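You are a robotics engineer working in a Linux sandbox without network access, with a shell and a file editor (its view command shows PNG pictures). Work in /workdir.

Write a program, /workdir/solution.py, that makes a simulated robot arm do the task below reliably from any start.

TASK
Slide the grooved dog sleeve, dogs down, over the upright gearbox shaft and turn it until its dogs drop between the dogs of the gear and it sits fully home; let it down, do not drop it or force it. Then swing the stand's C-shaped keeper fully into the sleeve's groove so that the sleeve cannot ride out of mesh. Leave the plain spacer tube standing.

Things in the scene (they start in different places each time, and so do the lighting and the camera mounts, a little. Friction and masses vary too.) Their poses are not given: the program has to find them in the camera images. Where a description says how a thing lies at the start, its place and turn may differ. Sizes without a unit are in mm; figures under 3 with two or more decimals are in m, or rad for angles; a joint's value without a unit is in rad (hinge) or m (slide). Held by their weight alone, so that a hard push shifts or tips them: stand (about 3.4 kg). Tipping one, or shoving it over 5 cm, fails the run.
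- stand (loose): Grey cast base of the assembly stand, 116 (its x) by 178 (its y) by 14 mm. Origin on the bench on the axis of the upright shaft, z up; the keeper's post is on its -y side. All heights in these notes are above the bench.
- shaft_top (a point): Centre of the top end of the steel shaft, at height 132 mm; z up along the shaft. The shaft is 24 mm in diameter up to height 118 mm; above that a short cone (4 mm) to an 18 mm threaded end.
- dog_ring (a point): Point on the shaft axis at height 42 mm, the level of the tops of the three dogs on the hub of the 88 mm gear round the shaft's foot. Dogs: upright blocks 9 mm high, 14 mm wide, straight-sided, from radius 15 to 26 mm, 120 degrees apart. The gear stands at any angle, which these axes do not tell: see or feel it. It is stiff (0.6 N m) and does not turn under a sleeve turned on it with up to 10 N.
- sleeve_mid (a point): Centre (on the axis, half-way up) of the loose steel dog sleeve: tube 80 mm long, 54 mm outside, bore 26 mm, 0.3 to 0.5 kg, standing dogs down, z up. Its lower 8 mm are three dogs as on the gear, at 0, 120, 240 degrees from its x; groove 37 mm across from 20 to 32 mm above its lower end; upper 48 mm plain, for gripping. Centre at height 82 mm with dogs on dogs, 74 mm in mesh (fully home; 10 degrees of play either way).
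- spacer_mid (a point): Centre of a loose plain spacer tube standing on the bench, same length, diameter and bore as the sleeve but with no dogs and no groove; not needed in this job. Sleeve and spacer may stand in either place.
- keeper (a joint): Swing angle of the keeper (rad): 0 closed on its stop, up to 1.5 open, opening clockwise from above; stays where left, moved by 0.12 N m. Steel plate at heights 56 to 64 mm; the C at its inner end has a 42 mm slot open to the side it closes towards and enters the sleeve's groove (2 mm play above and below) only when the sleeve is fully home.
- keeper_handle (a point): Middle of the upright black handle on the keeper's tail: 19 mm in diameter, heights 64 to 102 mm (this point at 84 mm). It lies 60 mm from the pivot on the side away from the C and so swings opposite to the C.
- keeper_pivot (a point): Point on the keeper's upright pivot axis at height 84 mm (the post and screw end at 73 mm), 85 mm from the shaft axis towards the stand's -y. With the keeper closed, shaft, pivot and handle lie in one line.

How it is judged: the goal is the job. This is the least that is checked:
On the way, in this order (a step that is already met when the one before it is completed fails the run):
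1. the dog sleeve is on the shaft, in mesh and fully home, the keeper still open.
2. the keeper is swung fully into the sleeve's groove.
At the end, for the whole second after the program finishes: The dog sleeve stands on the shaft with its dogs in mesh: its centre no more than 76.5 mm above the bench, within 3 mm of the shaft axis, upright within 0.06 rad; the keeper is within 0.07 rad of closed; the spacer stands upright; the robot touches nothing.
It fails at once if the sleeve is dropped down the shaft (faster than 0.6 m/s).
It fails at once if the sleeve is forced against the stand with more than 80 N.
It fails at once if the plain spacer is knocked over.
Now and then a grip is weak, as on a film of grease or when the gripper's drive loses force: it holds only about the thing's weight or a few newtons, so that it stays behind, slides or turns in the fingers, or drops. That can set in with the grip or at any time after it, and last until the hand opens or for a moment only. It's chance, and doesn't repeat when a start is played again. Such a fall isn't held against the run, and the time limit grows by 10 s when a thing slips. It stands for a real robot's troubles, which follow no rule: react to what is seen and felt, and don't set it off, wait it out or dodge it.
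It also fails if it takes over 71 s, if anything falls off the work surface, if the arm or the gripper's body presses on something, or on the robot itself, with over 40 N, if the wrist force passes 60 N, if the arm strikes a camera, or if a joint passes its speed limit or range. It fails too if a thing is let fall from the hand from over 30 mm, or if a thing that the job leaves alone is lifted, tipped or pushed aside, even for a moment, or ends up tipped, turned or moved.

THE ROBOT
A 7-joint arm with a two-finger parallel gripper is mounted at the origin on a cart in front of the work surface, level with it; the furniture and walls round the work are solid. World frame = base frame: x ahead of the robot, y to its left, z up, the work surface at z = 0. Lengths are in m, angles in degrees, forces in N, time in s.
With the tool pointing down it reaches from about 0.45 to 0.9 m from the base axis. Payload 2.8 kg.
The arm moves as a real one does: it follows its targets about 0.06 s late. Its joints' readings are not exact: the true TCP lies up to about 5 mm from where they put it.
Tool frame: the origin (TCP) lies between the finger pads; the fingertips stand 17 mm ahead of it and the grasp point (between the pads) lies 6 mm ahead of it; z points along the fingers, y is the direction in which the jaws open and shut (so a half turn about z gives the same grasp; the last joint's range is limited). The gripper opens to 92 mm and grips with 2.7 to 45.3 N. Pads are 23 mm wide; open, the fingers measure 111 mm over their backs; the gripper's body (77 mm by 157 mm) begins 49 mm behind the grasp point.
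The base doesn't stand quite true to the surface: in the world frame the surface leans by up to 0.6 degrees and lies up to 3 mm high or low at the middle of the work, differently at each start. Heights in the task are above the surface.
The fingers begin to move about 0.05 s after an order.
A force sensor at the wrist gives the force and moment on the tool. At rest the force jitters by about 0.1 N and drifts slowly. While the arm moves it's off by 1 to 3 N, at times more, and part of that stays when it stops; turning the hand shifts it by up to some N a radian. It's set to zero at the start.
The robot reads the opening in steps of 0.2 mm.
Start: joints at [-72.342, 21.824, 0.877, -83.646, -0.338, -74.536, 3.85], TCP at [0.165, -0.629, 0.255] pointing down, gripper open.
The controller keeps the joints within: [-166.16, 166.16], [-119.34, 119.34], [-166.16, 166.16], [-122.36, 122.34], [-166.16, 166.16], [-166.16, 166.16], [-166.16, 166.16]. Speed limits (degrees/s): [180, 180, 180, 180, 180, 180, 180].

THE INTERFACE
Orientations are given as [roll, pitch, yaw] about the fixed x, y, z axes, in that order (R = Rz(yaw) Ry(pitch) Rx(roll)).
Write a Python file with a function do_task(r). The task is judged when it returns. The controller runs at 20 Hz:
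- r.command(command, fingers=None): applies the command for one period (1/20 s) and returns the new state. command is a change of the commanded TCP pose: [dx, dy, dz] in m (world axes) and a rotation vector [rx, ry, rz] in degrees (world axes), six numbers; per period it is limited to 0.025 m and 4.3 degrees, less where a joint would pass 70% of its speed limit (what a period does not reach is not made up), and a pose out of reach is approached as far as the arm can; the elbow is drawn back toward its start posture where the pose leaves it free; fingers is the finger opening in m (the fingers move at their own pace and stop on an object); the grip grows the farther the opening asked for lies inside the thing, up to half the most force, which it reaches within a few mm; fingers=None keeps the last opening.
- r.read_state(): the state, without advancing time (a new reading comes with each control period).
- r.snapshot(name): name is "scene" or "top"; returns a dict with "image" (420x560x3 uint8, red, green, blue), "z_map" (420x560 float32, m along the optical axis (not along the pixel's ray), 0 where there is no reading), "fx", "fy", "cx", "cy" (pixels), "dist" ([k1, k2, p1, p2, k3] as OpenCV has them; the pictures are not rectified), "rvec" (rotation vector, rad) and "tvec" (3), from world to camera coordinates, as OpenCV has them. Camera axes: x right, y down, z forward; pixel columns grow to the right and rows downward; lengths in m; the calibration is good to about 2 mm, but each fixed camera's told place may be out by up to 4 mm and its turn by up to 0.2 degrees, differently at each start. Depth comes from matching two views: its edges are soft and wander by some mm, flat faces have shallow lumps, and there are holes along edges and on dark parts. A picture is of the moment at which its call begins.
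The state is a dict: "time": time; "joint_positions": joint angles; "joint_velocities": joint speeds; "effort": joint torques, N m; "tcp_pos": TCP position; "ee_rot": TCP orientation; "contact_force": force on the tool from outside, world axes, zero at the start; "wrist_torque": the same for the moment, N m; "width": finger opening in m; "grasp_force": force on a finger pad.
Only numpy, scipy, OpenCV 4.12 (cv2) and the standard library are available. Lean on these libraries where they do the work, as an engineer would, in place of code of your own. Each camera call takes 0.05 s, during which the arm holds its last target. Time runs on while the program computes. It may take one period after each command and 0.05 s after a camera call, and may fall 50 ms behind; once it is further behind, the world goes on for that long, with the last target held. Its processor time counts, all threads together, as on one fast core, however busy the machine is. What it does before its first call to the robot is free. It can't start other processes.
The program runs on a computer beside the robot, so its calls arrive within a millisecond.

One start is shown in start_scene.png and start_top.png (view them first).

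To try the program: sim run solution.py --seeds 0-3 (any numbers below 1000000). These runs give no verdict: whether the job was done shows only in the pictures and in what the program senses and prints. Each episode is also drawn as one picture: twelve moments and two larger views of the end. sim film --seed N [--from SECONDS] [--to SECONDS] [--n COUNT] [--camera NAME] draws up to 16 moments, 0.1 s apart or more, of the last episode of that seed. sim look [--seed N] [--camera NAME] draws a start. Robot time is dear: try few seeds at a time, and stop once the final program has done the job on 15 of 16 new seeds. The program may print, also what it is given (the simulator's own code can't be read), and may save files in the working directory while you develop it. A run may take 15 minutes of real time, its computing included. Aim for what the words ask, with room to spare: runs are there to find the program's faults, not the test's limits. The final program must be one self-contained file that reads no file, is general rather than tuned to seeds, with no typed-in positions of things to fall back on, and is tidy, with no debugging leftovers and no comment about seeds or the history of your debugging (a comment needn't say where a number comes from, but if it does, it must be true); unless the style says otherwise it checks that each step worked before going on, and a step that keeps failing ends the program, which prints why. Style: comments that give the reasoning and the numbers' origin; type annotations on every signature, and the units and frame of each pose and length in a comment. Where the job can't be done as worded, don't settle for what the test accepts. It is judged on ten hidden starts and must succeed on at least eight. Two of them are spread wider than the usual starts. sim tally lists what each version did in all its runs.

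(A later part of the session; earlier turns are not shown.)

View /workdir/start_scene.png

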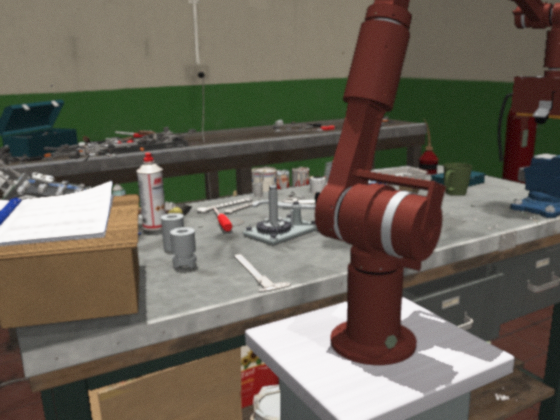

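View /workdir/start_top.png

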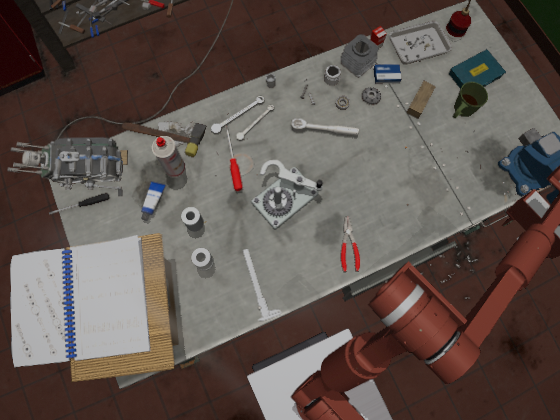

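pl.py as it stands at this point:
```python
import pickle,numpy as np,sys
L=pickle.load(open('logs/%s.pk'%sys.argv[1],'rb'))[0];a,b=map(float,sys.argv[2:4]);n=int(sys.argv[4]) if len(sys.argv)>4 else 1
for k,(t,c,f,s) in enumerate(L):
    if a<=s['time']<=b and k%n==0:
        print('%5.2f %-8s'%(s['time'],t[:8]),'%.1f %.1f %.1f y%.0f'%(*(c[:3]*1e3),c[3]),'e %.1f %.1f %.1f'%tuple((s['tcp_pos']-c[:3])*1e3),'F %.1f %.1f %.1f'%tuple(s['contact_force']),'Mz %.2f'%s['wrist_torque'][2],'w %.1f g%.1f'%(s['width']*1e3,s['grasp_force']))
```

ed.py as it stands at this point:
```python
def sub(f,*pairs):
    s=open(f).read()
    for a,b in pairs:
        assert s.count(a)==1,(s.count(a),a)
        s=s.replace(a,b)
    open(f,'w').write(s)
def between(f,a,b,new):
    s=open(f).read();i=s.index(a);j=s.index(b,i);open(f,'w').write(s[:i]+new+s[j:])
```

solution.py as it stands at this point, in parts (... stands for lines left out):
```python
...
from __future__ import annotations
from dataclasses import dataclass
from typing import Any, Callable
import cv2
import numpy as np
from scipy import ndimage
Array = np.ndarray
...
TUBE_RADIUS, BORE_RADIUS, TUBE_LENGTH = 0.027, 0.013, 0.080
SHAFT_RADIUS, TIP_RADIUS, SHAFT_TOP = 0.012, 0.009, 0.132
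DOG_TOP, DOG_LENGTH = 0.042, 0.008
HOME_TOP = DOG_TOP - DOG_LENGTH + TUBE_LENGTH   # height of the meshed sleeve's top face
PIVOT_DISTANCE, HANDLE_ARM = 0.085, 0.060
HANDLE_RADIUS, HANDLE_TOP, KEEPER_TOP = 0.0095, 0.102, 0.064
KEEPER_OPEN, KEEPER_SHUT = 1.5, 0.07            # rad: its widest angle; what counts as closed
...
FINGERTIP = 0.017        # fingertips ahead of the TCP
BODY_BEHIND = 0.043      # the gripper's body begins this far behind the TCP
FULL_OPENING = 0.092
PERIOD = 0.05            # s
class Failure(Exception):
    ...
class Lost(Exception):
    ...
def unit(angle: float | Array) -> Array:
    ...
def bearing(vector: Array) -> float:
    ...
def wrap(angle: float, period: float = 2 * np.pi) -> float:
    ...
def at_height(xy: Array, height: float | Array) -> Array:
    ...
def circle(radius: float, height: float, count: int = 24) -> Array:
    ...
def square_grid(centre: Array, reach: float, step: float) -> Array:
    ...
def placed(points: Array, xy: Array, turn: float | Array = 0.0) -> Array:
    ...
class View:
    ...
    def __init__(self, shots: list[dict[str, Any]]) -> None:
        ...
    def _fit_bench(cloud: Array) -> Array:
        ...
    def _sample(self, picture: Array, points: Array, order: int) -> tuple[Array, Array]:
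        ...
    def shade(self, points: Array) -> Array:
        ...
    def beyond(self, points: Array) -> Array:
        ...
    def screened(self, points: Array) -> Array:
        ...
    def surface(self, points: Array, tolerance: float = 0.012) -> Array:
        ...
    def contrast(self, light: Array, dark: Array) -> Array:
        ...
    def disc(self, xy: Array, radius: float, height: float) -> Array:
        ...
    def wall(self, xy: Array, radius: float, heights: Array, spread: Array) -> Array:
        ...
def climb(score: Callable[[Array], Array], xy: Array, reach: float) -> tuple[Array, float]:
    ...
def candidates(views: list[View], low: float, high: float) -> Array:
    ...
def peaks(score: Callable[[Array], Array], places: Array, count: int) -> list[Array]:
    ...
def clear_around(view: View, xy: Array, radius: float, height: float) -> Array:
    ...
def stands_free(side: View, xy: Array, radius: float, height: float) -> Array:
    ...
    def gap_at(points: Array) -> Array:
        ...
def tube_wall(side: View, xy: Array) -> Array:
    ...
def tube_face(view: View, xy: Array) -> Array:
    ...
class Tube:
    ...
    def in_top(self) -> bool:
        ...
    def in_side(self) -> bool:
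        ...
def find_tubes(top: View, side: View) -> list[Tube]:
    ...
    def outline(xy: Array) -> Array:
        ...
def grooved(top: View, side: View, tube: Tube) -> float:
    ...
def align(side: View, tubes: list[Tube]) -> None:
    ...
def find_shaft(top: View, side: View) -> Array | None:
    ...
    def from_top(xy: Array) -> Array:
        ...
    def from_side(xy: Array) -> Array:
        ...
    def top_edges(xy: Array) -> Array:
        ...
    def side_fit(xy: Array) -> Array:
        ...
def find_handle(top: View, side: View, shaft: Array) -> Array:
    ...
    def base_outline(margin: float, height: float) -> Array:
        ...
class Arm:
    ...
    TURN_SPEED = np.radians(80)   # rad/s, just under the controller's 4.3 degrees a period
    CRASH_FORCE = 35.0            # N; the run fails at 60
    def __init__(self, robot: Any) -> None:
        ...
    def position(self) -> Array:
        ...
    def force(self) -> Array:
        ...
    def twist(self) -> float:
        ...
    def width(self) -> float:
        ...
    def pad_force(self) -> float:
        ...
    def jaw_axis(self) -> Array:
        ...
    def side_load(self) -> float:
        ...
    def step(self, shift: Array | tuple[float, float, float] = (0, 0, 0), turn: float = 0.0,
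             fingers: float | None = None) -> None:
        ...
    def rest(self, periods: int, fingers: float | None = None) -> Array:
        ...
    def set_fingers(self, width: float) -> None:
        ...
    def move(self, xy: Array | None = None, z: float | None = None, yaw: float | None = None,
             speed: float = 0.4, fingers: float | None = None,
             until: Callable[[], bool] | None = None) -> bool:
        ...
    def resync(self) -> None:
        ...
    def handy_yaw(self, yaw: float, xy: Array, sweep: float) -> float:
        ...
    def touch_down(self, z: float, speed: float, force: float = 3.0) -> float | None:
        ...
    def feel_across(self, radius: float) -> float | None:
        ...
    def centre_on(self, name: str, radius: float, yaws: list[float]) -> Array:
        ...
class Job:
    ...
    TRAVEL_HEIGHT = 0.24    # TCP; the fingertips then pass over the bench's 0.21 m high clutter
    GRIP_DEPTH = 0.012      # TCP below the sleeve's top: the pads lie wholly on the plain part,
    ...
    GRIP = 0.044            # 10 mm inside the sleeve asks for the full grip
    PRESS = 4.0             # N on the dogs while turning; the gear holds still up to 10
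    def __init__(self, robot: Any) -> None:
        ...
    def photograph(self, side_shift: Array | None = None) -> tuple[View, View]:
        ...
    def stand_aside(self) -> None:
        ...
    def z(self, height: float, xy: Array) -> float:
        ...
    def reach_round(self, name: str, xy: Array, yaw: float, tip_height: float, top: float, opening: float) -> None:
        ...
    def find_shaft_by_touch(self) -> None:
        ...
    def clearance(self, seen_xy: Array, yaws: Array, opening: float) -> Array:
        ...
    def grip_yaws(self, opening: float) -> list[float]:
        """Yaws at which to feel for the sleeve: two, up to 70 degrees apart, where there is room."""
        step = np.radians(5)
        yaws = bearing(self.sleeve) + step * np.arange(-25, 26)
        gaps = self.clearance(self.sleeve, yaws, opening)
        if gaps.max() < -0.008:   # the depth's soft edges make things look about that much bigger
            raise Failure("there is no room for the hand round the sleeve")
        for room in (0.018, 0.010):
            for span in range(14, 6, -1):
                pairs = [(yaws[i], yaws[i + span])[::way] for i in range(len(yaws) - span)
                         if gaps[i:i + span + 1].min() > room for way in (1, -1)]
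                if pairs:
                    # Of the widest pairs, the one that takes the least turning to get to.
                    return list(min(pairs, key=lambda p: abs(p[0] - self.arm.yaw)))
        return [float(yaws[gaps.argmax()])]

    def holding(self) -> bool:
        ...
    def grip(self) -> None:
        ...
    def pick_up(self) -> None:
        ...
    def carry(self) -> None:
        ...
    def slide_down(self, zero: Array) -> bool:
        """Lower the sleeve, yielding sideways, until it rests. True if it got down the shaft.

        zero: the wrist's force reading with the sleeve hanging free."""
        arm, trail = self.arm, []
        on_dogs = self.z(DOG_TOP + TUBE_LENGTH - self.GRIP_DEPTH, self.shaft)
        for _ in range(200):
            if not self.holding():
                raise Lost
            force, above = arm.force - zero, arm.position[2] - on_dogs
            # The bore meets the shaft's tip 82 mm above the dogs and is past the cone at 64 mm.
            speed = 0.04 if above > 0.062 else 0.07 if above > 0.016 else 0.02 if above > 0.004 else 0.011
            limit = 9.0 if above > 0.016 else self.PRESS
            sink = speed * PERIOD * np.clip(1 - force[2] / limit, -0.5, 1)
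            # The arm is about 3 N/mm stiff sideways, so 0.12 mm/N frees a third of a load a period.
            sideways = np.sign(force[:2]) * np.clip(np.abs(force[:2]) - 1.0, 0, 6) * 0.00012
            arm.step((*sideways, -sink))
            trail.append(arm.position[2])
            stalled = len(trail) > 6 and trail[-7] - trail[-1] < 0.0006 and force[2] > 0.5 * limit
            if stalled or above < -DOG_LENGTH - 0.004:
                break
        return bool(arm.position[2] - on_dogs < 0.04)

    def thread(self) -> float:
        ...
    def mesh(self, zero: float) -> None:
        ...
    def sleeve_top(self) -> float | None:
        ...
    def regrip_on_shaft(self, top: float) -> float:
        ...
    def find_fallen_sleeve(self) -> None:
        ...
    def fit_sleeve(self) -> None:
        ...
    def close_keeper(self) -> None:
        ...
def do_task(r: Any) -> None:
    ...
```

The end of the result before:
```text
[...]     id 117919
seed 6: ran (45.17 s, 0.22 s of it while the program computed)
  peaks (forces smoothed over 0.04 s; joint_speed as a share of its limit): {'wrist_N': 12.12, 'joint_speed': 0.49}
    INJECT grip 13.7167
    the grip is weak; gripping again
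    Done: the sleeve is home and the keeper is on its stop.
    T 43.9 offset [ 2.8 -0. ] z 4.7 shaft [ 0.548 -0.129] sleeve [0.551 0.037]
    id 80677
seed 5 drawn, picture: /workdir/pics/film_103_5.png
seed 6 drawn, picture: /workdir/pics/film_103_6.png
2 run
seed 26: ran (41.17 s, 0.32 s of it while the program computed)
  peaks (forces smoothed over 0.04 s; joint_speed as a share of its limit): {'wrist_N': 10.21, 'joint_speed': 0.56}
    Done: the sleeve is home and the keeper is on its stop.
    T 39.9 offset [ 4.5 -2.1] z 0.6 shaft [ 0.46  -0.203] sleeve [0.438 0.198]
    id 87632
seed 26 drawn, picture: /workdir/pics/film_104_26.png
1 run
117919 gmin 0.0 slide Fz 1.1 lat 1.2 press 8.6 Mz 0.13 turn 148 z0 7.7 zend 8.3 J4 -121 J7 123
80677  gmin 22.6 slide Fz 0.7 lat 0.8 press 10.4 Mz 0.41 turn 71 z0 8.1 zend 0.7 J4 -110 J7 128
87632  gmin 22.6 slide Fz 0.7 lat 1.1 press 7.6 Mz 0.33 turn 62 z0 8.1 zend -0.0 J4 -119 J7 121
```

```bash
cd /workdir; sim run solution.py --seeds 1000-1007 | grep -v -e printed; sim run solution.py --seeds 1008-1015 | grep -v -e printed
```

```text
seed 1000: ran (39.82 s, 0.22 s of it while the program computed)
  peaks (forces smoothed over 0.04 s; joint_speed as a share of its limit): {'wrist_N': 9.19, 'joint_speed': 0.56}
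    Done: the sleeve is home and the keeper is on its stop.
seed 1001: ran (40.53 s, 0.28 s of it while the program computed)
  peaks (forces smoothed over 0.04 s; joint_speed as a share of its limit): {'wrist_N': 9.04, 'joint_speed': 0.5}
    Done: the sleeve is home and the keeper is on its stop.
seed 1002: ran (41.65 s, 0.25 s of it while the program computed)
  peaks (forces smoothed over 0.04 s; joint_speed as a share of its limit): {'wrist_N': 9.37, 'joint_speed': 0.53}
    Done: the sleeve is home and the keeper is on its stop.
seed 1003: ran (42.13 s, 0.23 s of it while the program computed)
  peaks (forces smoothed over 0.04 s; joint_speed as a share of its limit): {'wrist_N': 10.0, 'joint_speed': 0.54}
    Done: the sleeve is home and the keeper is on its stop.
seed 1004: ran (42.22 s, 0.17 s of it while the program computed)
  peaks (forces smoothed over 0.04 s; joint_speed as a share of its limit): {'wrist_N': 10.82, 'joint_speed': 0.5}
    Done: the sleeve is home and the keeper is on its stop.
seed 1005: ran (42.14 s, 0.24 s of it while the program computed)
  peaks (forces smoothed over 0.04 s; joint_speed as a share of its limit): {'wrist_N': 10.67, 'joint_speed': 0.47}
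    Done: the sleeve is home and the keeper is on its stop.
seed 1006: ran (46.82 s, 0.52 s of it while the program computed)
  peaks (forces smoothed over 0.04 s; joint_speed as a share of its limit): {'wrist_N': 9.34, 'joint_speed': 0.42}
    Done: the sleeve is home and the keeper is on its stop.
seed 1007: ran (41.92 s, 0.27 s of it while the program computed)
  peaks (forces smoothed over 0.04 s; joint_speed as a share of its limit): {'wrist_N': 9.69, 'joint_speed': 0.54}
    Done: the sleeve is home and the keeper is on its stop.
seed 1000 drawn, picture: /workdir/pics/film_112_1000.png
seed 1001 drawn, picture: /workdir/pics/film_112_1001.png
seed 1002 drawn, picture: /workdir/pics/film_112_1002.png
seed 1003 drawn, picture: /workdir/pics/film_112_1003.png
seed 1004 drawn, picture: /workdir/pics/film_112_1004.png
seed 1005 drawn, picture: /workdir/pics/film_112_1005.png
seed 1006 drawn, picture: /workdir/pics/film_112_1006.png
seed 1007 drawn, picture: /workdir/pics/film_112_1007.png
8 run
seed 1008: ran (41.8 s, 0.25 s of it while the program computed)
  peaks (forces smoothed over 0.04 s; joint_speed as a share of its limit): {'wrist_N': 9.02, 'joint_speed': 0.53}
    Done: the sleeve is home and the keeper is on its stop.
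seed 1009: ran (41.5 s, 0.3 s of it while the program computed)
  peaks (forces smoothed over 0.04 s; joint_speed as a share of its limit): {'wrist_N': 8.91, 'joint_speed': 0.49}
    Done: the sleeve is home and the keeper is on its stop.
seed 1010: ran (18.37 s, 0.23 s of it while the program computed)
  peaks (forces smoothed over 0.04 s; joint_speed as a share of its limit): {'wrist_N': 10.35, 'joint_speed': 0.54}
    Stopped: the jaws do not go round the sleeve.
seed 1011: ran (40.35 s, 0.25 s of it while the program computed)
  peaks (forces smoothed over 0.04 s; joint_speed as a share of its limit): {'wrist_N': 11.16, 'joint_speed': 0.54}
    Done: the sleeve is home and the keeper is on its stop.
seed 1012: ran (41.71 s, 0.36 s of it while the program computed)
  peaks (forces smoothed over 0.04 s; joint_speed as a share of its limit): {'wrist_N': 11.12, 'joint_speed': 0.46}
    Done: the sleeve is home and the keeper is on its stop.
seed 1013: ran (41.18 s, 0.23 s of it while the program computed)
  peaks (forces smoothed over 0.04 s; joint_speed as a share of its limit): {'wrist_N': 10.48, 'joint_speed': 0.5}
    Done: the sleeve is home and the keeper is on its stop.
seed 1014: ran (41.19 s, 0.24 s of it while the program computed)
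  peaks (forces smoothed over 0.04 s; joint_speed as a share of its limit): {'wrist_N': 8.9, 'joint_speed': 0.52}
    Done: the sleeve is home and the keeper is on its stop.
seed 1015: ran (40.53 s, 0.28 s of it while the program computed)
  peaks (forces smoothed over 0.04 s; joint_speed as a share of its limit): {'wrist_N': 10.41, 'joint_speed': 0.52}
    Done: the sleeve is home and the keeper is on its stop.
seed 1008 drawn, picture: /workdir/pics/film_120_1008.png
seed 1009 drawn, picture: /workdir/pics/film_120_1009.png
seed 1010 drawn, picture: /workdir/pics/film_120_1010.png
seed 1011 drawn, picture: /workdir/pics/film_120_1011.png
seed 1012 drawn, picture: /workdir/pics/film_120_1012.png
seed 1013 drawn, picture: /workdir/pics/film_120_1013.png
seed 1014 drawn, picture: /workdir/pics/film_120_1014.png
seed 1015 drawn, picture: /workdir/pics/film_120_1015.png
8 run
```

```bash
cd /workdir; python3 - <<'E'
import cv2,glob,numpy as np
I=[cv2.imread(f)[675:] for f in sorted(glob.glob('pics/film_1*_10[01]?.png'))]
T=[cv2.resize(np.hstack([i[130:310,170:400],i[170:350,760:990]]),None,fx=1.05,fy=1.05) for i in I]
cv2.imwrite('a.png',np.vstack([np.hstack(T[k:k+4]) for k in range(0,16,4)]))
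T=[cv2.resize(i[150:290,220:400],None,fx=2.6,fy=2.6,interpolation=cv2.INTER_CUBIC) for i in I]
cv2.imwrite('b.png',np.vstack([np.hstack(T[k:k+4]) for k in range(0,16,4)]))
E
cat solution.py devtail.py > dev.py; sim run dev.py --seeds 1010 | tee o; python3 pl.py $(awk '/ id /{print $2}' o) 10 18 3
```

View /workdir/b.png

View /workdir/pics/film_120_1010.png

```text
seed 1010: ran (18.45 s, 0.3 s of it while the program computed)
  peaks (forces smoothed over 0.04 s; joint_speed as a share of its limit): {'wrist_N': 10.36, 'joint_speed': 0.55}
  printed:
    Stopped: the jaws do not go round the sleeve.
    T 17.1 offset [ 7.1 -1.9] z 3.6 shaft [ 0.464 -0.226] sleeve [0.619 0.231]
    id 102774
seed 1010 drawn, picture: /workdir/pics/film_121_1010.png
1 run
10.05 reach_ro 469.6 -210.3 244.2 y-48 e -3.7 -10.9 1.1 F -1.1 -0.9 1.0 Mz 0.01 w 80.0 g0.0
10.20 reach_ro 478.4 -185.8 244.2 y-37 e -3.2 -13.0 1.7 F 1.2 1.0 0.1 Mz 0.00 w 80.0 g0.0
10.35 reach_ro 487.9 -159.1 244.2 y-25 e -1.7 -10.3 1.7 F 1.1 3.1 1.9 Mz 0.01 w 80.0 g0.0
10.50 reach_ro 497.4 -132.3 244.2 y-14 e -1.2 -9.2 1.7 F 0.8 3.1 0.4 Mz 0.01 w 80.0 g0.0
10.65 reach_ro 507.0 -105.6 244.2 y-2 e -1.9 -8.9 1.6 F 0.7 2.5 -0.3 Mz 0.00 w 80.0 g0.0
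10.80 reach_ro 516.5 -78.9 244.2 y10 e -3.2 -8.8 1.4 F 0.6 3.8 -0.1 Mz 0.01 w 80.0 g0.0
10.95 reach_ro 526.0 -52.1 244.2 y22 e -3.2 -8.8 1.5 F -0.2 3.1 0.6 Mz -0.00 w 80.0 g0.0
11.10 reach_ro 535.5 -25.4 244.2 y33 e -3.2 -8.9 1.5 F 0.1 3.1 0.6 Mz -0.03 w 80.0 g0.0
11.25 reach_ro 545.1 1.3 244.2 y45 e -3.2 -8.9 1.5 F -0.8 4.1 0.6 Mz -0.03 w 80.0 g0.0
11.40 reach_ro 554.6 28.1 244.2 y57 e -3.1 -8.9 1.5 F -1.4 4.7 0.1 Mz -0.05 w 80.0 g0.0
11.55 reach_ro 564.1 54.8 244.2 y69 e -3.1 -9.0 1.5 F -0.4 4.7 0.4 Mz -0.06 w 80.0 g0.0
11.70 reach_ro 573.7 81.5 244.2 y81 e -3.1 -9.0 1.5 F -2.1 3.8 -0.9 Mz -0.09 w 80.0 g0.0
11.85 reach_ro 583.2 108.3 244.2 y92 e -3.0 -9.7 1.5 F -2.2 3.7 -0.6 Mz -0.08 w 80.0 g0.0
12.00 reach_ro 592.7 135.0 244.2 y104 e -2.7 -11.9 1.5 F -2.1 3.6 0.1 Mz -0.11 w 80.0 g0.0
12.15 reach_ro 602.2 161.8 244.2 y116 e -2.2 -13.5 1.5 F -2.8 4.2 0.7 Mz -0.10 w 80.0 g0.0
12.30 reach_ro 611.8 188.5 244.2 y128 e -1.9 -13.7 1.4 F -3.8 4.7 -0.0 Mz -0.13 w 80.0 g0.0
12.45 reach_ro 620.5 213.0 244.2 y139 e -1.4 -11.9 1.4 F -3.6 2.9 0.3 Mz -0.12 w 80.0 g0.0
12.60 reach_ro 625.3 226.3 244.2 y144 e -1.1 -3.5 1.3 F -4.1 3.1 -0.3 Mz -0.12 w 80.0 g0.0
12.75 reach_ro 626.1 228.6 244.2 y145 e -0.3 0.4 1.4 F -3.8 2.8 0.4 Mz -0.11 w 80.0 g0.0
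12.90 reach_ro 626.1 228.6 237.9 y145 e 1.3 -4.5 5.3 F -4.0 2.4 1.0 Mz -0.13 w 80.0 g0.0
13.05 reach_ro 626.1 228.6 207.4 y145 e 3.4 -1.7 14.5 F -3.7 2.9 0.9 Mz -0.13 w 80.0 g0.0
13.20 reach_ro 626.1 228.6 164.1 y145 e 1.8 1.3 15.5 F -3.8 3.4 0.9 Mz -0.13 w 80.0 g0.0
13.35 reach_ro 626.1 228.6 126.7 y145 e 1.6 0.4 11.2 F -4.8 2.8 -0.1 Mz -0.13 w 80.0 g0.0
13.50 reach_ro 626.1 228.6 113.5 y145 e 1.5 -1.0 2.3 F -3.5 2.9 -0.1 Mz -0.14 w 80.0 g0.0
13.65 reach_ro 626.1 228.6 113.2 y145 e 1.4 -1.9 0.6 F -4.0 2.7 0.1 Mz -0.14 w 80.0 g0.0
13.80 reach_ro 626.1 228.6 108.0 y145 e 0.5 -0.6 3.6 F -4.0 2.5 1.0 Mz -0.13 w 80.0 g0.0
13.95 reach_ro 626.1 228.6 97.8 y145 e 0.9 1.3 4.3 F -3.8 2.9 -0.3 Mz -0.12 w 80.0 g0.0
14.10 reach_ro 626.1 228.6 101.0 y145 e 0.5 0.1 -3.6 F -2.9 2.9 1.0 Mz -0.09 w 80.0 g0.0
14.25 reach_ro 626.1 228.6 107.1 y145 e -1.6 -2.2 -6.8 F -3.8 2.3 -0.5 Mz -0.13 w 80.0 g0.0
14.40 reach_ro 626.1 228.6 113.2 y145 e -0.2 1.9 -1.9 F -3.5 2.6 0.9 Mz -0.12 w 80.0 g0.0
14.55 reach_ro 627.8 231.0 113.2 y145 e -2.2 1.7 0.8 F -4.1 2.1 0.1 Mz -0.13 w 80.0 g0.0
14.70 reach_ro 634.4 240.7 113.2 y145 e -2.2 -4.1 2.3 F -4.2 2.6 0.2 Mz -0.13 w 80.0 g0.0
14.85 reach_ro 639.7 248.3 113.2 y145 e 0.7 -2.4 1.3 F -3.4 2.4 0.6 Mz -0.12 w 80.0 g0.0
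15.00 reach_ro 640.3 249.2 113.2 y145 e -0.4 3.2 0.5 F -4.3 2.8 0.1 Mz -0.13 w 80.0 g0.0
15.15 reach_ro 640.3 249.2 113.2 y145 e 0.2 0.9 0.4 F -4.2 2.4 0.4 Mz -0.12 w 80.0 g0.0
15.30 reach_ro 640.3 249.2 104.6 y145 e 1.2 0.1 4.9 F -3.6 2.4 0.5 Mz -0.13 w 80.0 g0.0
15.45 reach_ro 640.3 249.2 102.3 y145 e 1.7 -0.6 0.3 F -3.1 3.1 7.9 Mz -0.13 w 80.0 g3.8
15.60 reach_ro 640.3 249.2 107.9 y145 e -1.3 -0.7 -4.6 F -4.3 2.4 -0.4 Mz -0.13 w 80.0 g0.0
15.75 reach_ro 640.3 249.2 113.2 y145 e -0.5 -0.5 -3.1 F -4.5 2.4 0.1 Mz -0.13 w 80.0 g0.0
15.90 reach_ro 637.9 245.7 113.2 y145 e 2.6 2.8 0.1 F -3.5 3.0 0.2 Mz -0.11 w 80.0 g0.0
16.05 reach_ro 626.1 228.6 113.2 y145 e 5.1 8.4 0.8 F -3.5 3.6 0.5 Mz -0.13 w 80.0 g0.0
16.20 reach_ro 614.3 211.5 113.2 y145 e 2.8 4.4 1.4 F -4.0 1.7 0.2 Mz -0.12 w 80.0 g0.0
16.35 reach_ro 611.9 208.0 113.2 y145 e 1.6 -4.5 1.3 F -4.1 1.9 0.1 Mz -0.13 w 80.0 g0.0
16.50 reach_ro 611.9 208.0 113.2 y145 e 0.9 0.9 0.9 F -3.9 1.9 0.3 Mz -0.12 w 80.0 g0.0
16.65 reach_ro 611.9 208.0 108.0 y145 e 1.0 1.9 5.4 F -4.2 2.3 0.8 Mz -0.13 w 80.0 g0.0
16.80 reach_ro 611.9 208.0 97.8 y145 e 1.3 1.2 5.7 F -5.9 3.3 10.6 Mz 0.01 w 80.0 g6.1
16.95 reach_ro 611.9 208.0 106.6 y145 e -0.6 -0.4 -2.5 F -4.3 2.4 0.0 Mz -0.13 w 80.0 g0.0
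17.10 reach_ro 611.9 208.0 112.6 y145 e -0.8 -2.5 -4.5 F -4.6 2.3 0.2 Mz -0.13 w 80.0 g0.0
```

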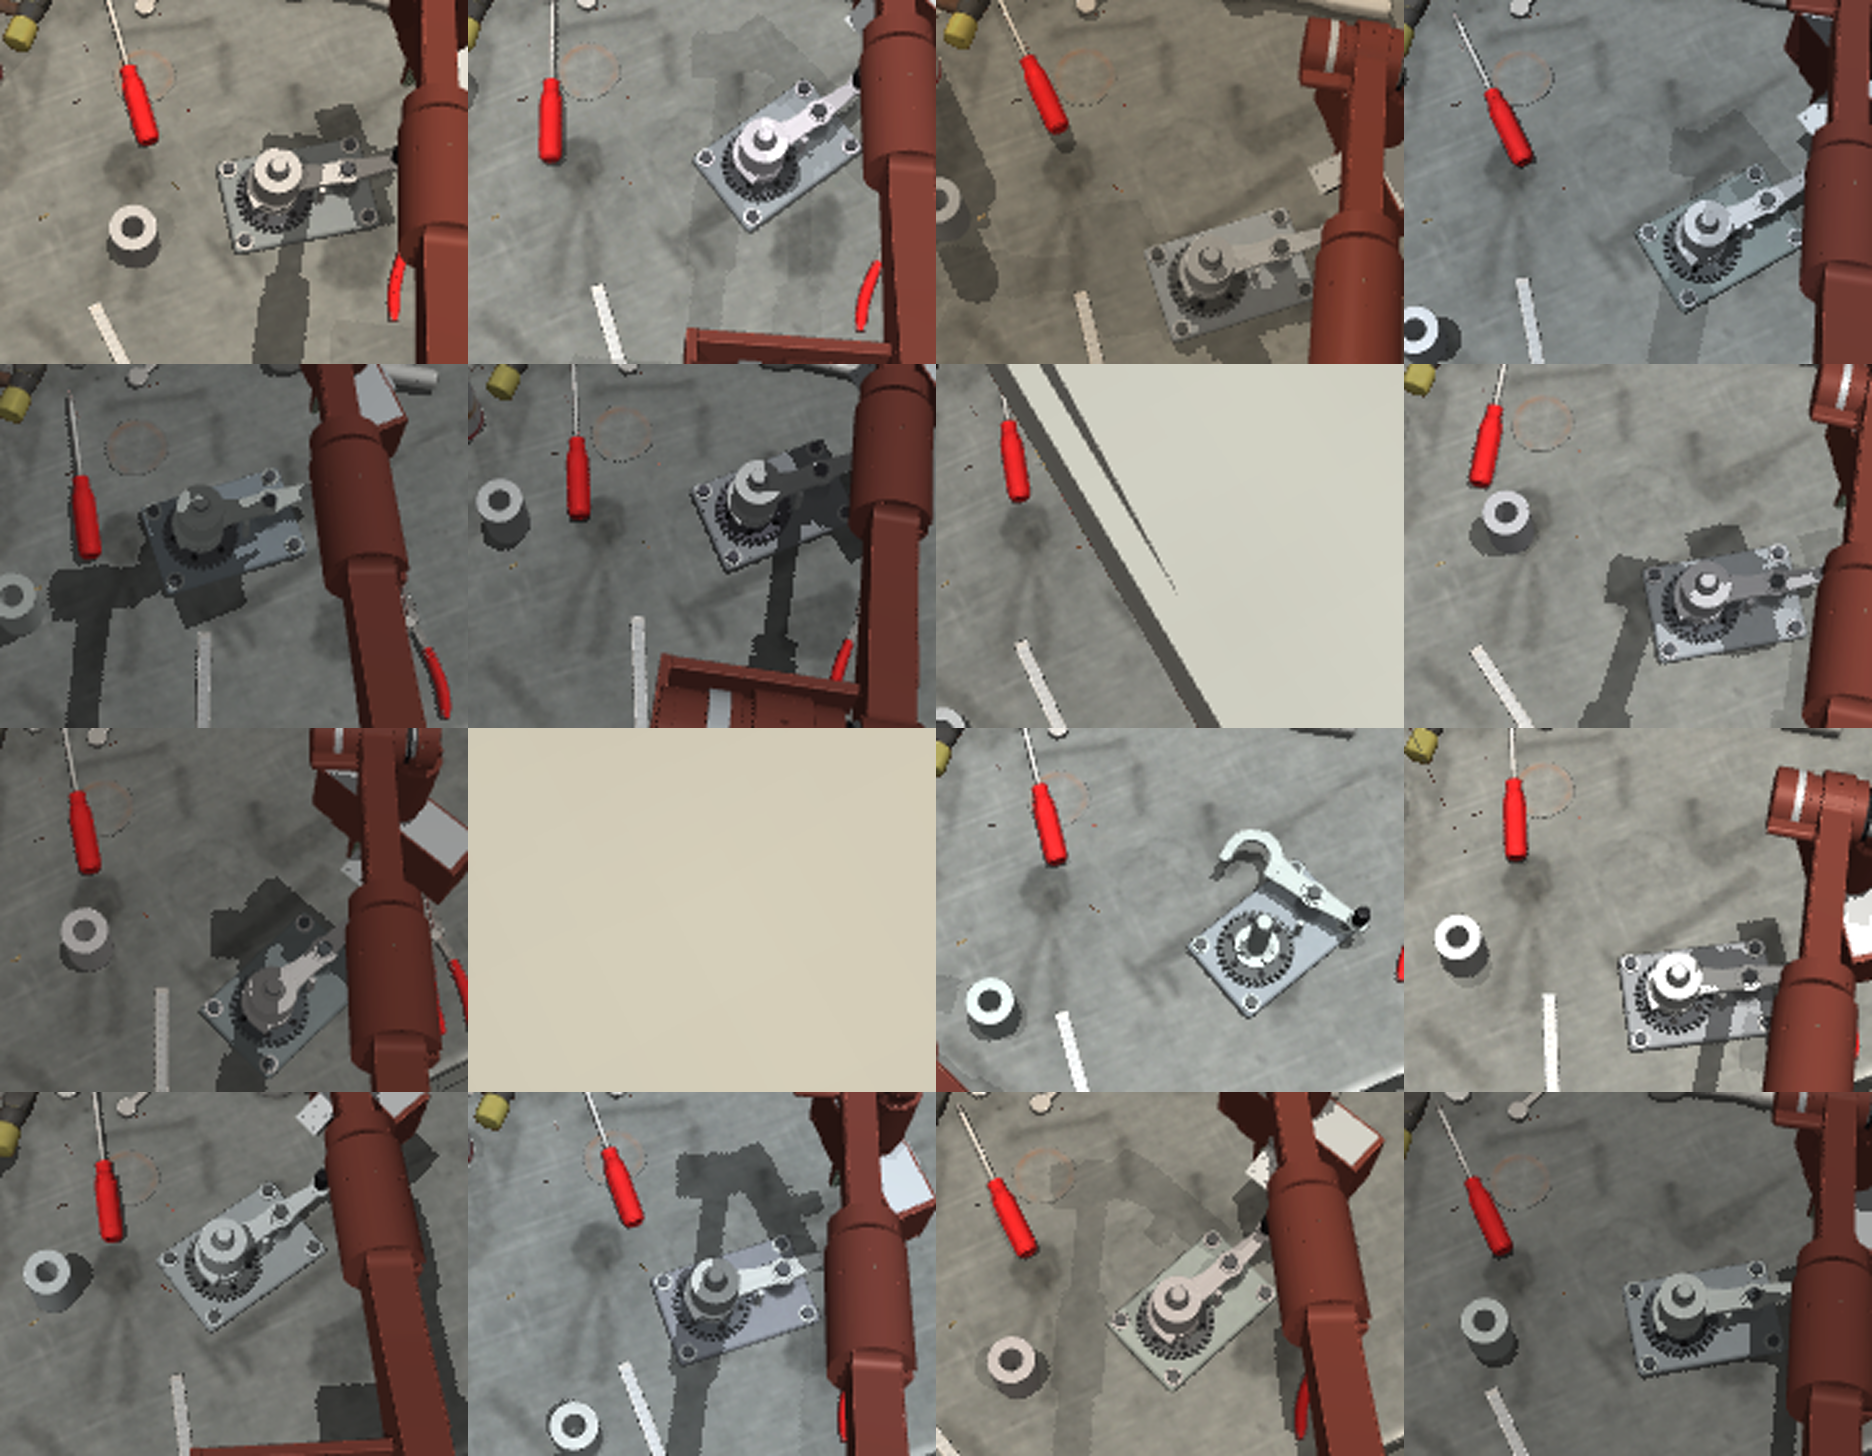

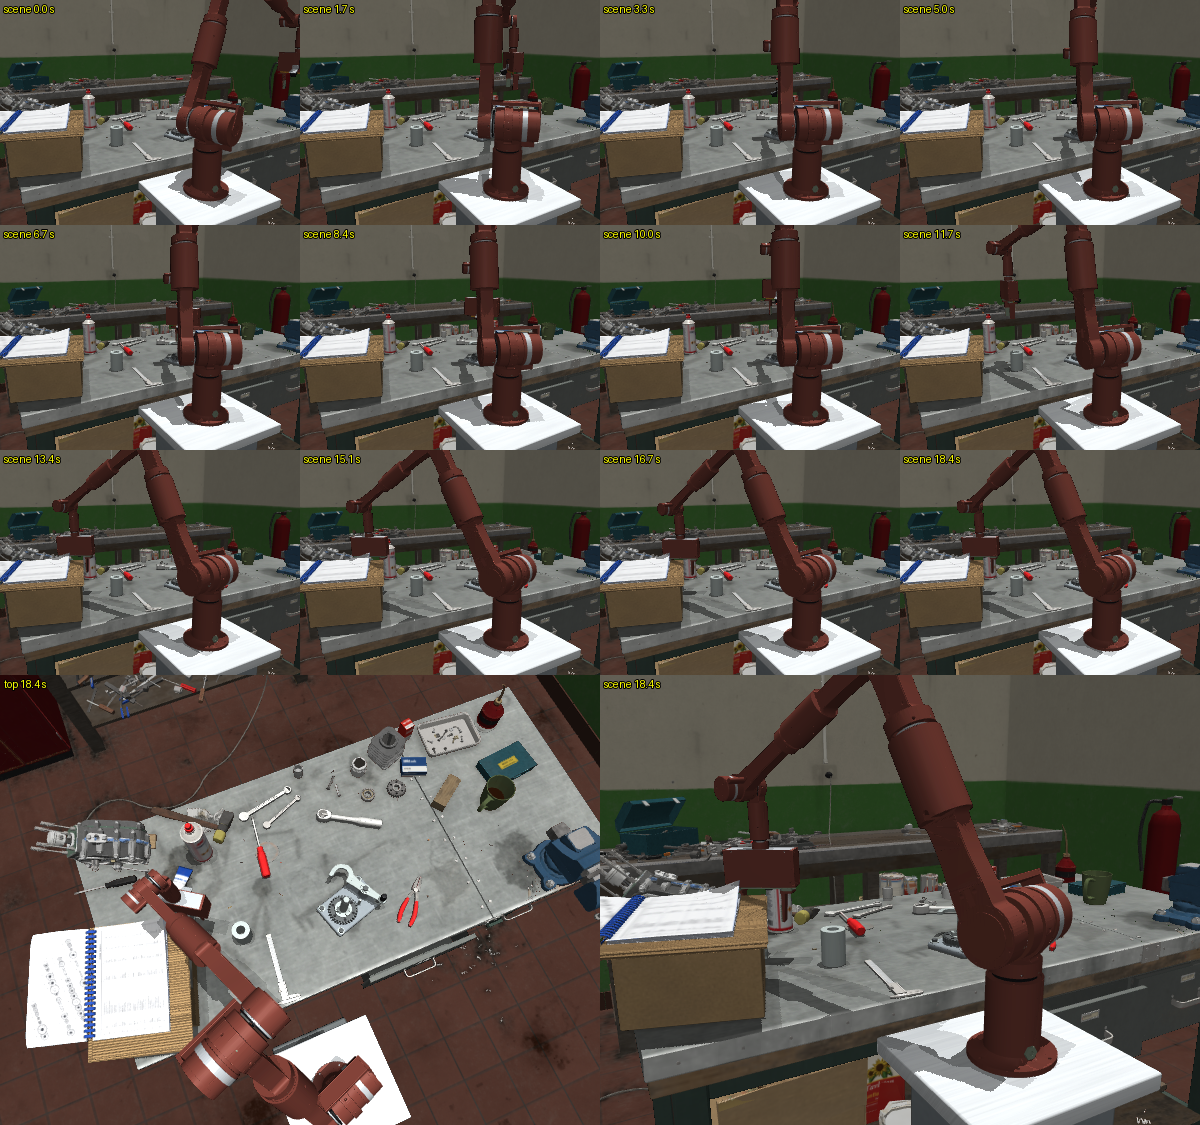

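```bash
cd /workdir; python3 pl.py 102774 13.85 14.2; cat > v.py <<'E'
from solution import *
import pickle,lib
L,S=pickle.load(open('logs/102774.pk','rb'))
top=View([x for n,k,x in S if n=='top']);side=View([x for n,k,x in S if n=='scene'])
for t in find_tubes(top,side):print(t,grooved(top,side,t))
s=S[0][2];c=lib.proj(s,[.619,.231,.08])[0].astype(int)
im=cv2.resize(s['image'][c[1]-45:c[1]+45,c[0]-45:c[0]+45,::-1],None,fx=9,fy=9,interpolation=cv2.INTER_CUBIC)
for p in lib.proj(s,circle(.027,.08)+[.619,.231,0]):cv2.circle(im,tuple(((p-c+45.5)*9).astype(int)),2,(0,0,255))
h=np.zeros((810,810,3),'u1')
P=top.solid;P=P[np.linalg.norm(P[:,:2]-[.619,.231],axis=1)<.14];P=P[P[:,2].argsort()]
for p in P:cv2.circle(h,(int(405-(p[1]-.231)*3000),int(405-(p[0]-.619)*3000)),3,cv2.applyColorMap(np.uint8([[np.clip(p[2]/.22*255,0,255)]]),cv2.COLORMAP_TURBO)[0,0].tolist(),-1)
cv2.imwrite('a.png',np.hstack([im,h]))
class R:
    def read_state(s): return L[0][3]
    def snapshot(s,n): return [x for m,k,x in S if m==n][np.random.randint(4)]
j=Job(R());y=np.radians(np.arange(-100,150,5));print(dict(zip(np.degrees(y).round().astype(int).tolist(),(j.clearance(j.sleeve,y,.08)*1e3).round().astype(int).tolist())))
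E
python3 v.py
```

View /workdir/a.png

```text
13.85 reach_ro 626.1 228.6 104.6 y145 e 1.1 0.2 4.4 F -3.9 2.5 0.3 Mz -0.13 w 80.0 g0.0
13.90 reach_ro 626.1 228.6 101.2 y145 e 1.2 0.9 4.6 F -3.6 2.8 -0.1 Mz -0.14 w 80.0 g0.0
13.95 reach_ro 626.1 228.6 97.8 y145 e 0.9 1.3 4.3 F -3.8 2.9 -0.3 Mz -0.12 w 80.0 g0.0
14.00 reach_ro 626.1 228.6 94.4 y145 e 0.5 1.6 4.2 F -2.4 3.6 7.7 Mz -0.12 w 80.0 g0.0
14.05 reach_ro 626.1 228.6 98.0 y145 e 0.9 1.6 -0.9 F -1.3 2.3 -0.4 Mz 0.03 w 80.0 g0.0
14.10 reach_ro 626.1 228.6 101.0 y145 e 0.5 0.1 -3.6 F -2.9 2.9 1.0 Mz -0.09 w 80.0 g0.0
14.15 reach_ro 626.1 228.6 101.5 y145 e -0.5 -2.1 -3.7 F -3.2 1.5 0.1 Mz -0.13 w 80.0 g0.0
14.20 reach_ro 626.1 228.6 103.6 y145 e -1.3 -2.8 -5.1 F -3.5 2.1 -0.2 Mz -0.12 w 80.0 g0.0
Tube(xy=array([0.5045, 0.087 ]), side_xy=array([0.5115, 0.0825]), top_score=0.8792150141360886, side_score=1.406447382724357) -1.604371586165009
Tube(xy=array([0.619 , 0.2305]), side_xy=array([0.6205, 0.2245]), top_score=0.6473140063397005, side_score=0.09734516539032613) 0.7
{-100: -32, -95: -32, -90: -32, -85: -32, -80: -32, -75: -32, -70: -33, -65: -32, -60: -33, -55: -33, -50: -33, -45: -30, -40: -26, -35: -23, -30: -19, -25: -16, -20: -17, -15: -20, -10: -23, -5: -25, 0: -26, 5: -26, 10: -29, 15: -31, 20: -31, 25: -33, 30: -33, 35: -32, 40: -32, 45: -32, 50: -32, 55: -32, 60: -32, 65: -32, 70: -32, 75: -33, 80: -33, 85: -32, 90: -31, 95: -31, 100: -30, 105: -30, 110: -30, 115: -29, 120: -26, 125: -22, 130: -18, 135: -14, 140: -10, 145: -7}
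```

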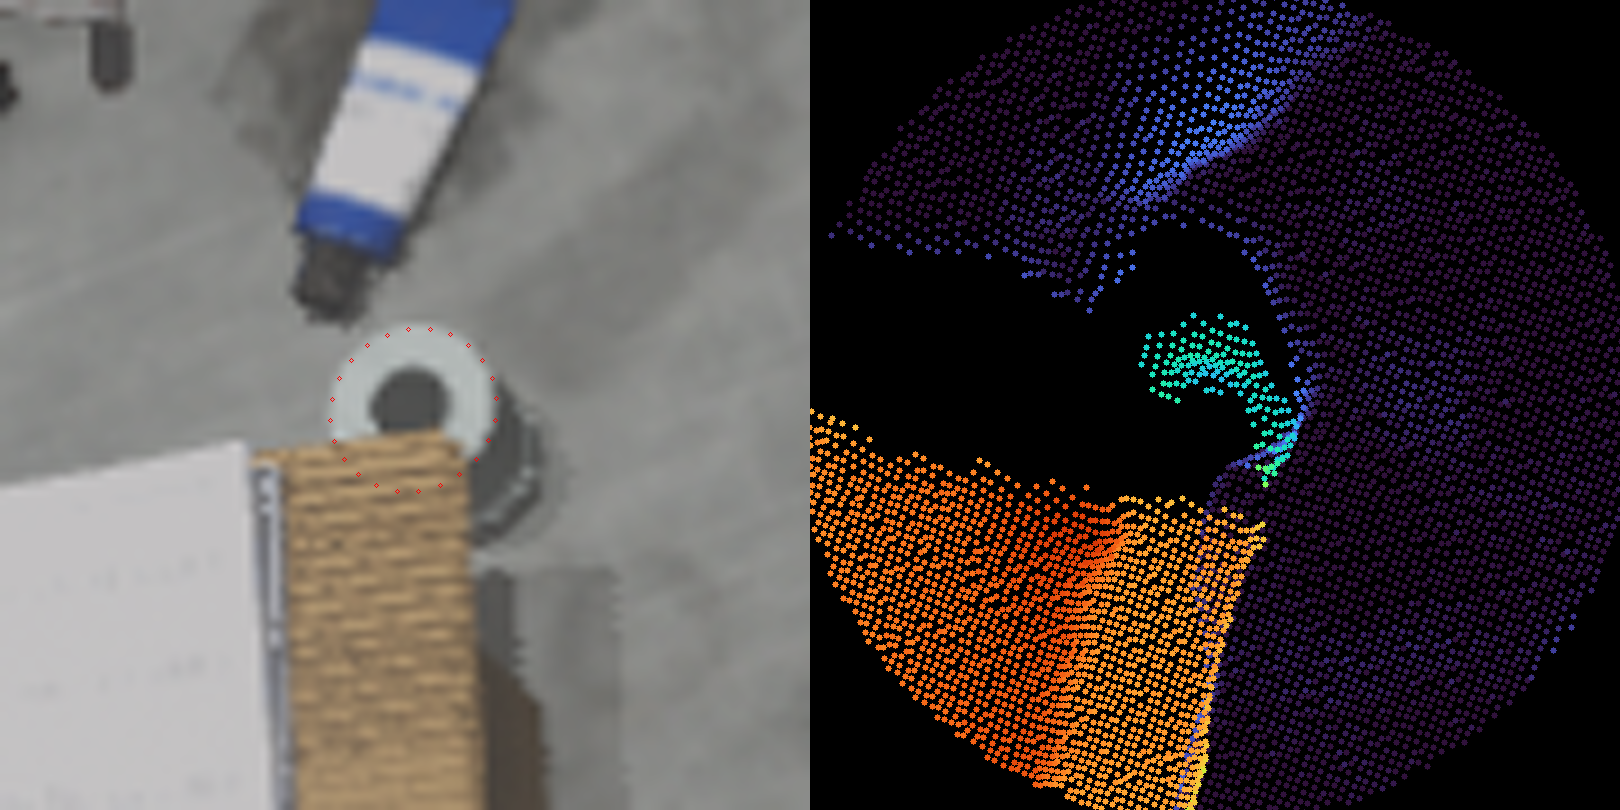

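```bash
cd /workdir; cp solution.py /tmp/validated.py; python3 - <<'E'
from ed import *
import ast,cv2,glob,numpy as np
sub('solution.py',("# the depth's soft edges make things look about that much bigger","# a smaller overlap may be the depth's soft edge, and is tried"),("is past the cone at 64 mm","is past the cone at 68 mm"))
print('same code:',ast.dump(ast.parse(open('solution.py').read()))==ast.dump(ast.parse(open('/tmp/validated.py').read())))
cv2.imwrite('a.png',np.vstack([cv2.resize(cv2.imread(glob.glob(f'pics/film_1*_{s}.png')[0])[675:],None,fx=1.5,fy=1.5,interpolation=cv2.INTER_CUBIC) for s in(1006,1009)]))
E
sim tally | tail -25
```

View /workdir/a.png

```text
same code: True
version 1, cap.py: 36 runs, on seeds 0-35; peak wrist force 0 N, highest fall 0 mm, largest shift of a thing to be left alone 0 mm
version 2, e1.py: 1 runs, on seeds 0; peak wrist force 11 N, highest fall 0 mm, largest shift of a thing to be left alone 0 mm
version 3, cap2.py: 24 runs, on seeds 6-29; peak wrist force 2 N, highest fall 0 mm, largest shift of a thing to be left alone 0 mm
version 4, cap2.py: 6 runs, on seeds 12,19-21,24,27; peak wrist force 2 N, highest fall 0 mm, largest shift of a thing to be left alone 0 mm
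version 5, dev.py: 3 runs, on seeds 0-2; peak wrist force 8 N, highest fall 0 mm, largest shift of a thing to be left alone 0 mm
version 6, dev.py: 8 runs, on seeds 1-8; peak wrist force 9 N, highest fall 0 mm, largest shift of a thing to be left alone 0 mm
version 7, dev.py: 12 runs, on seeds 9-19,27; peak wrist force 9 N, highest fall 0 mm, largest shift of a thing to be left alone 0 mm
version 8, dev.py: 4 runs, on seeds 31-34; peak wrist force 13 N, highest fall 0 mm, largest shift of a thing to be left alone 0 mm
version 9, inj.py: 7 runs, on seeds 0-6; peak wrist force 11 N, highest fall 98 mm, largest shift of a thing to be left alone 0 mm
version 10, inj.py: 3 runs, on seeds 5-6,26; peak wrist force 12 N, highest fall 0 mm, largest shift of a thing to be left alone 0 mm
version 11, solution.py: 16 runs, on seeds 1000-1015; peak wrist force 11 N, highest fall 0 mm, largest shift of a thing to be left alone 0 mm
version 12, dev.py: 1 runs, on seeds 1010; peak wrist force 10 N, highest fall 0 mm, largest shift of a thing to be left alone 0 mm
The program as it stands hasn't run.
```

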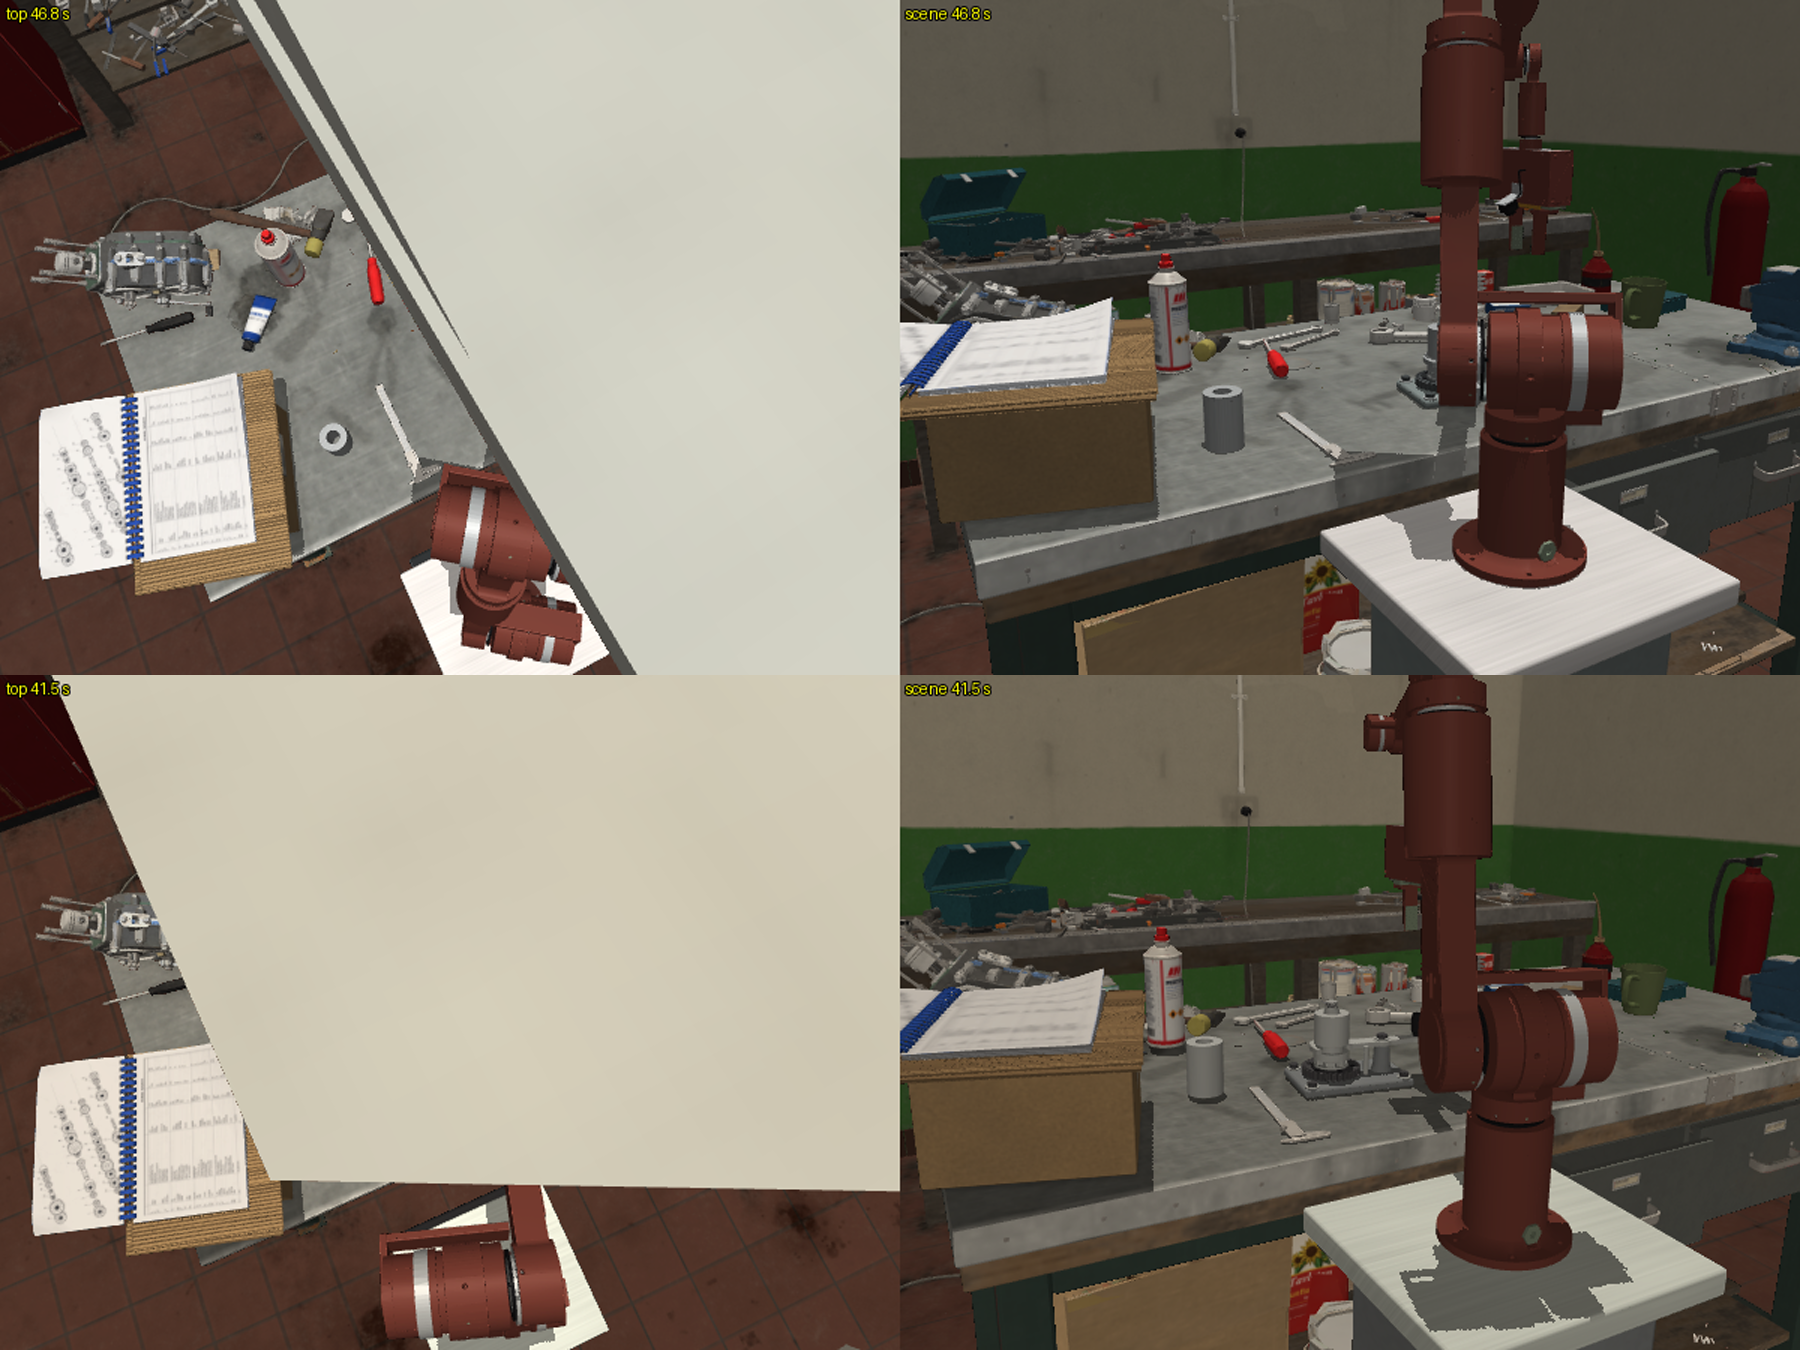

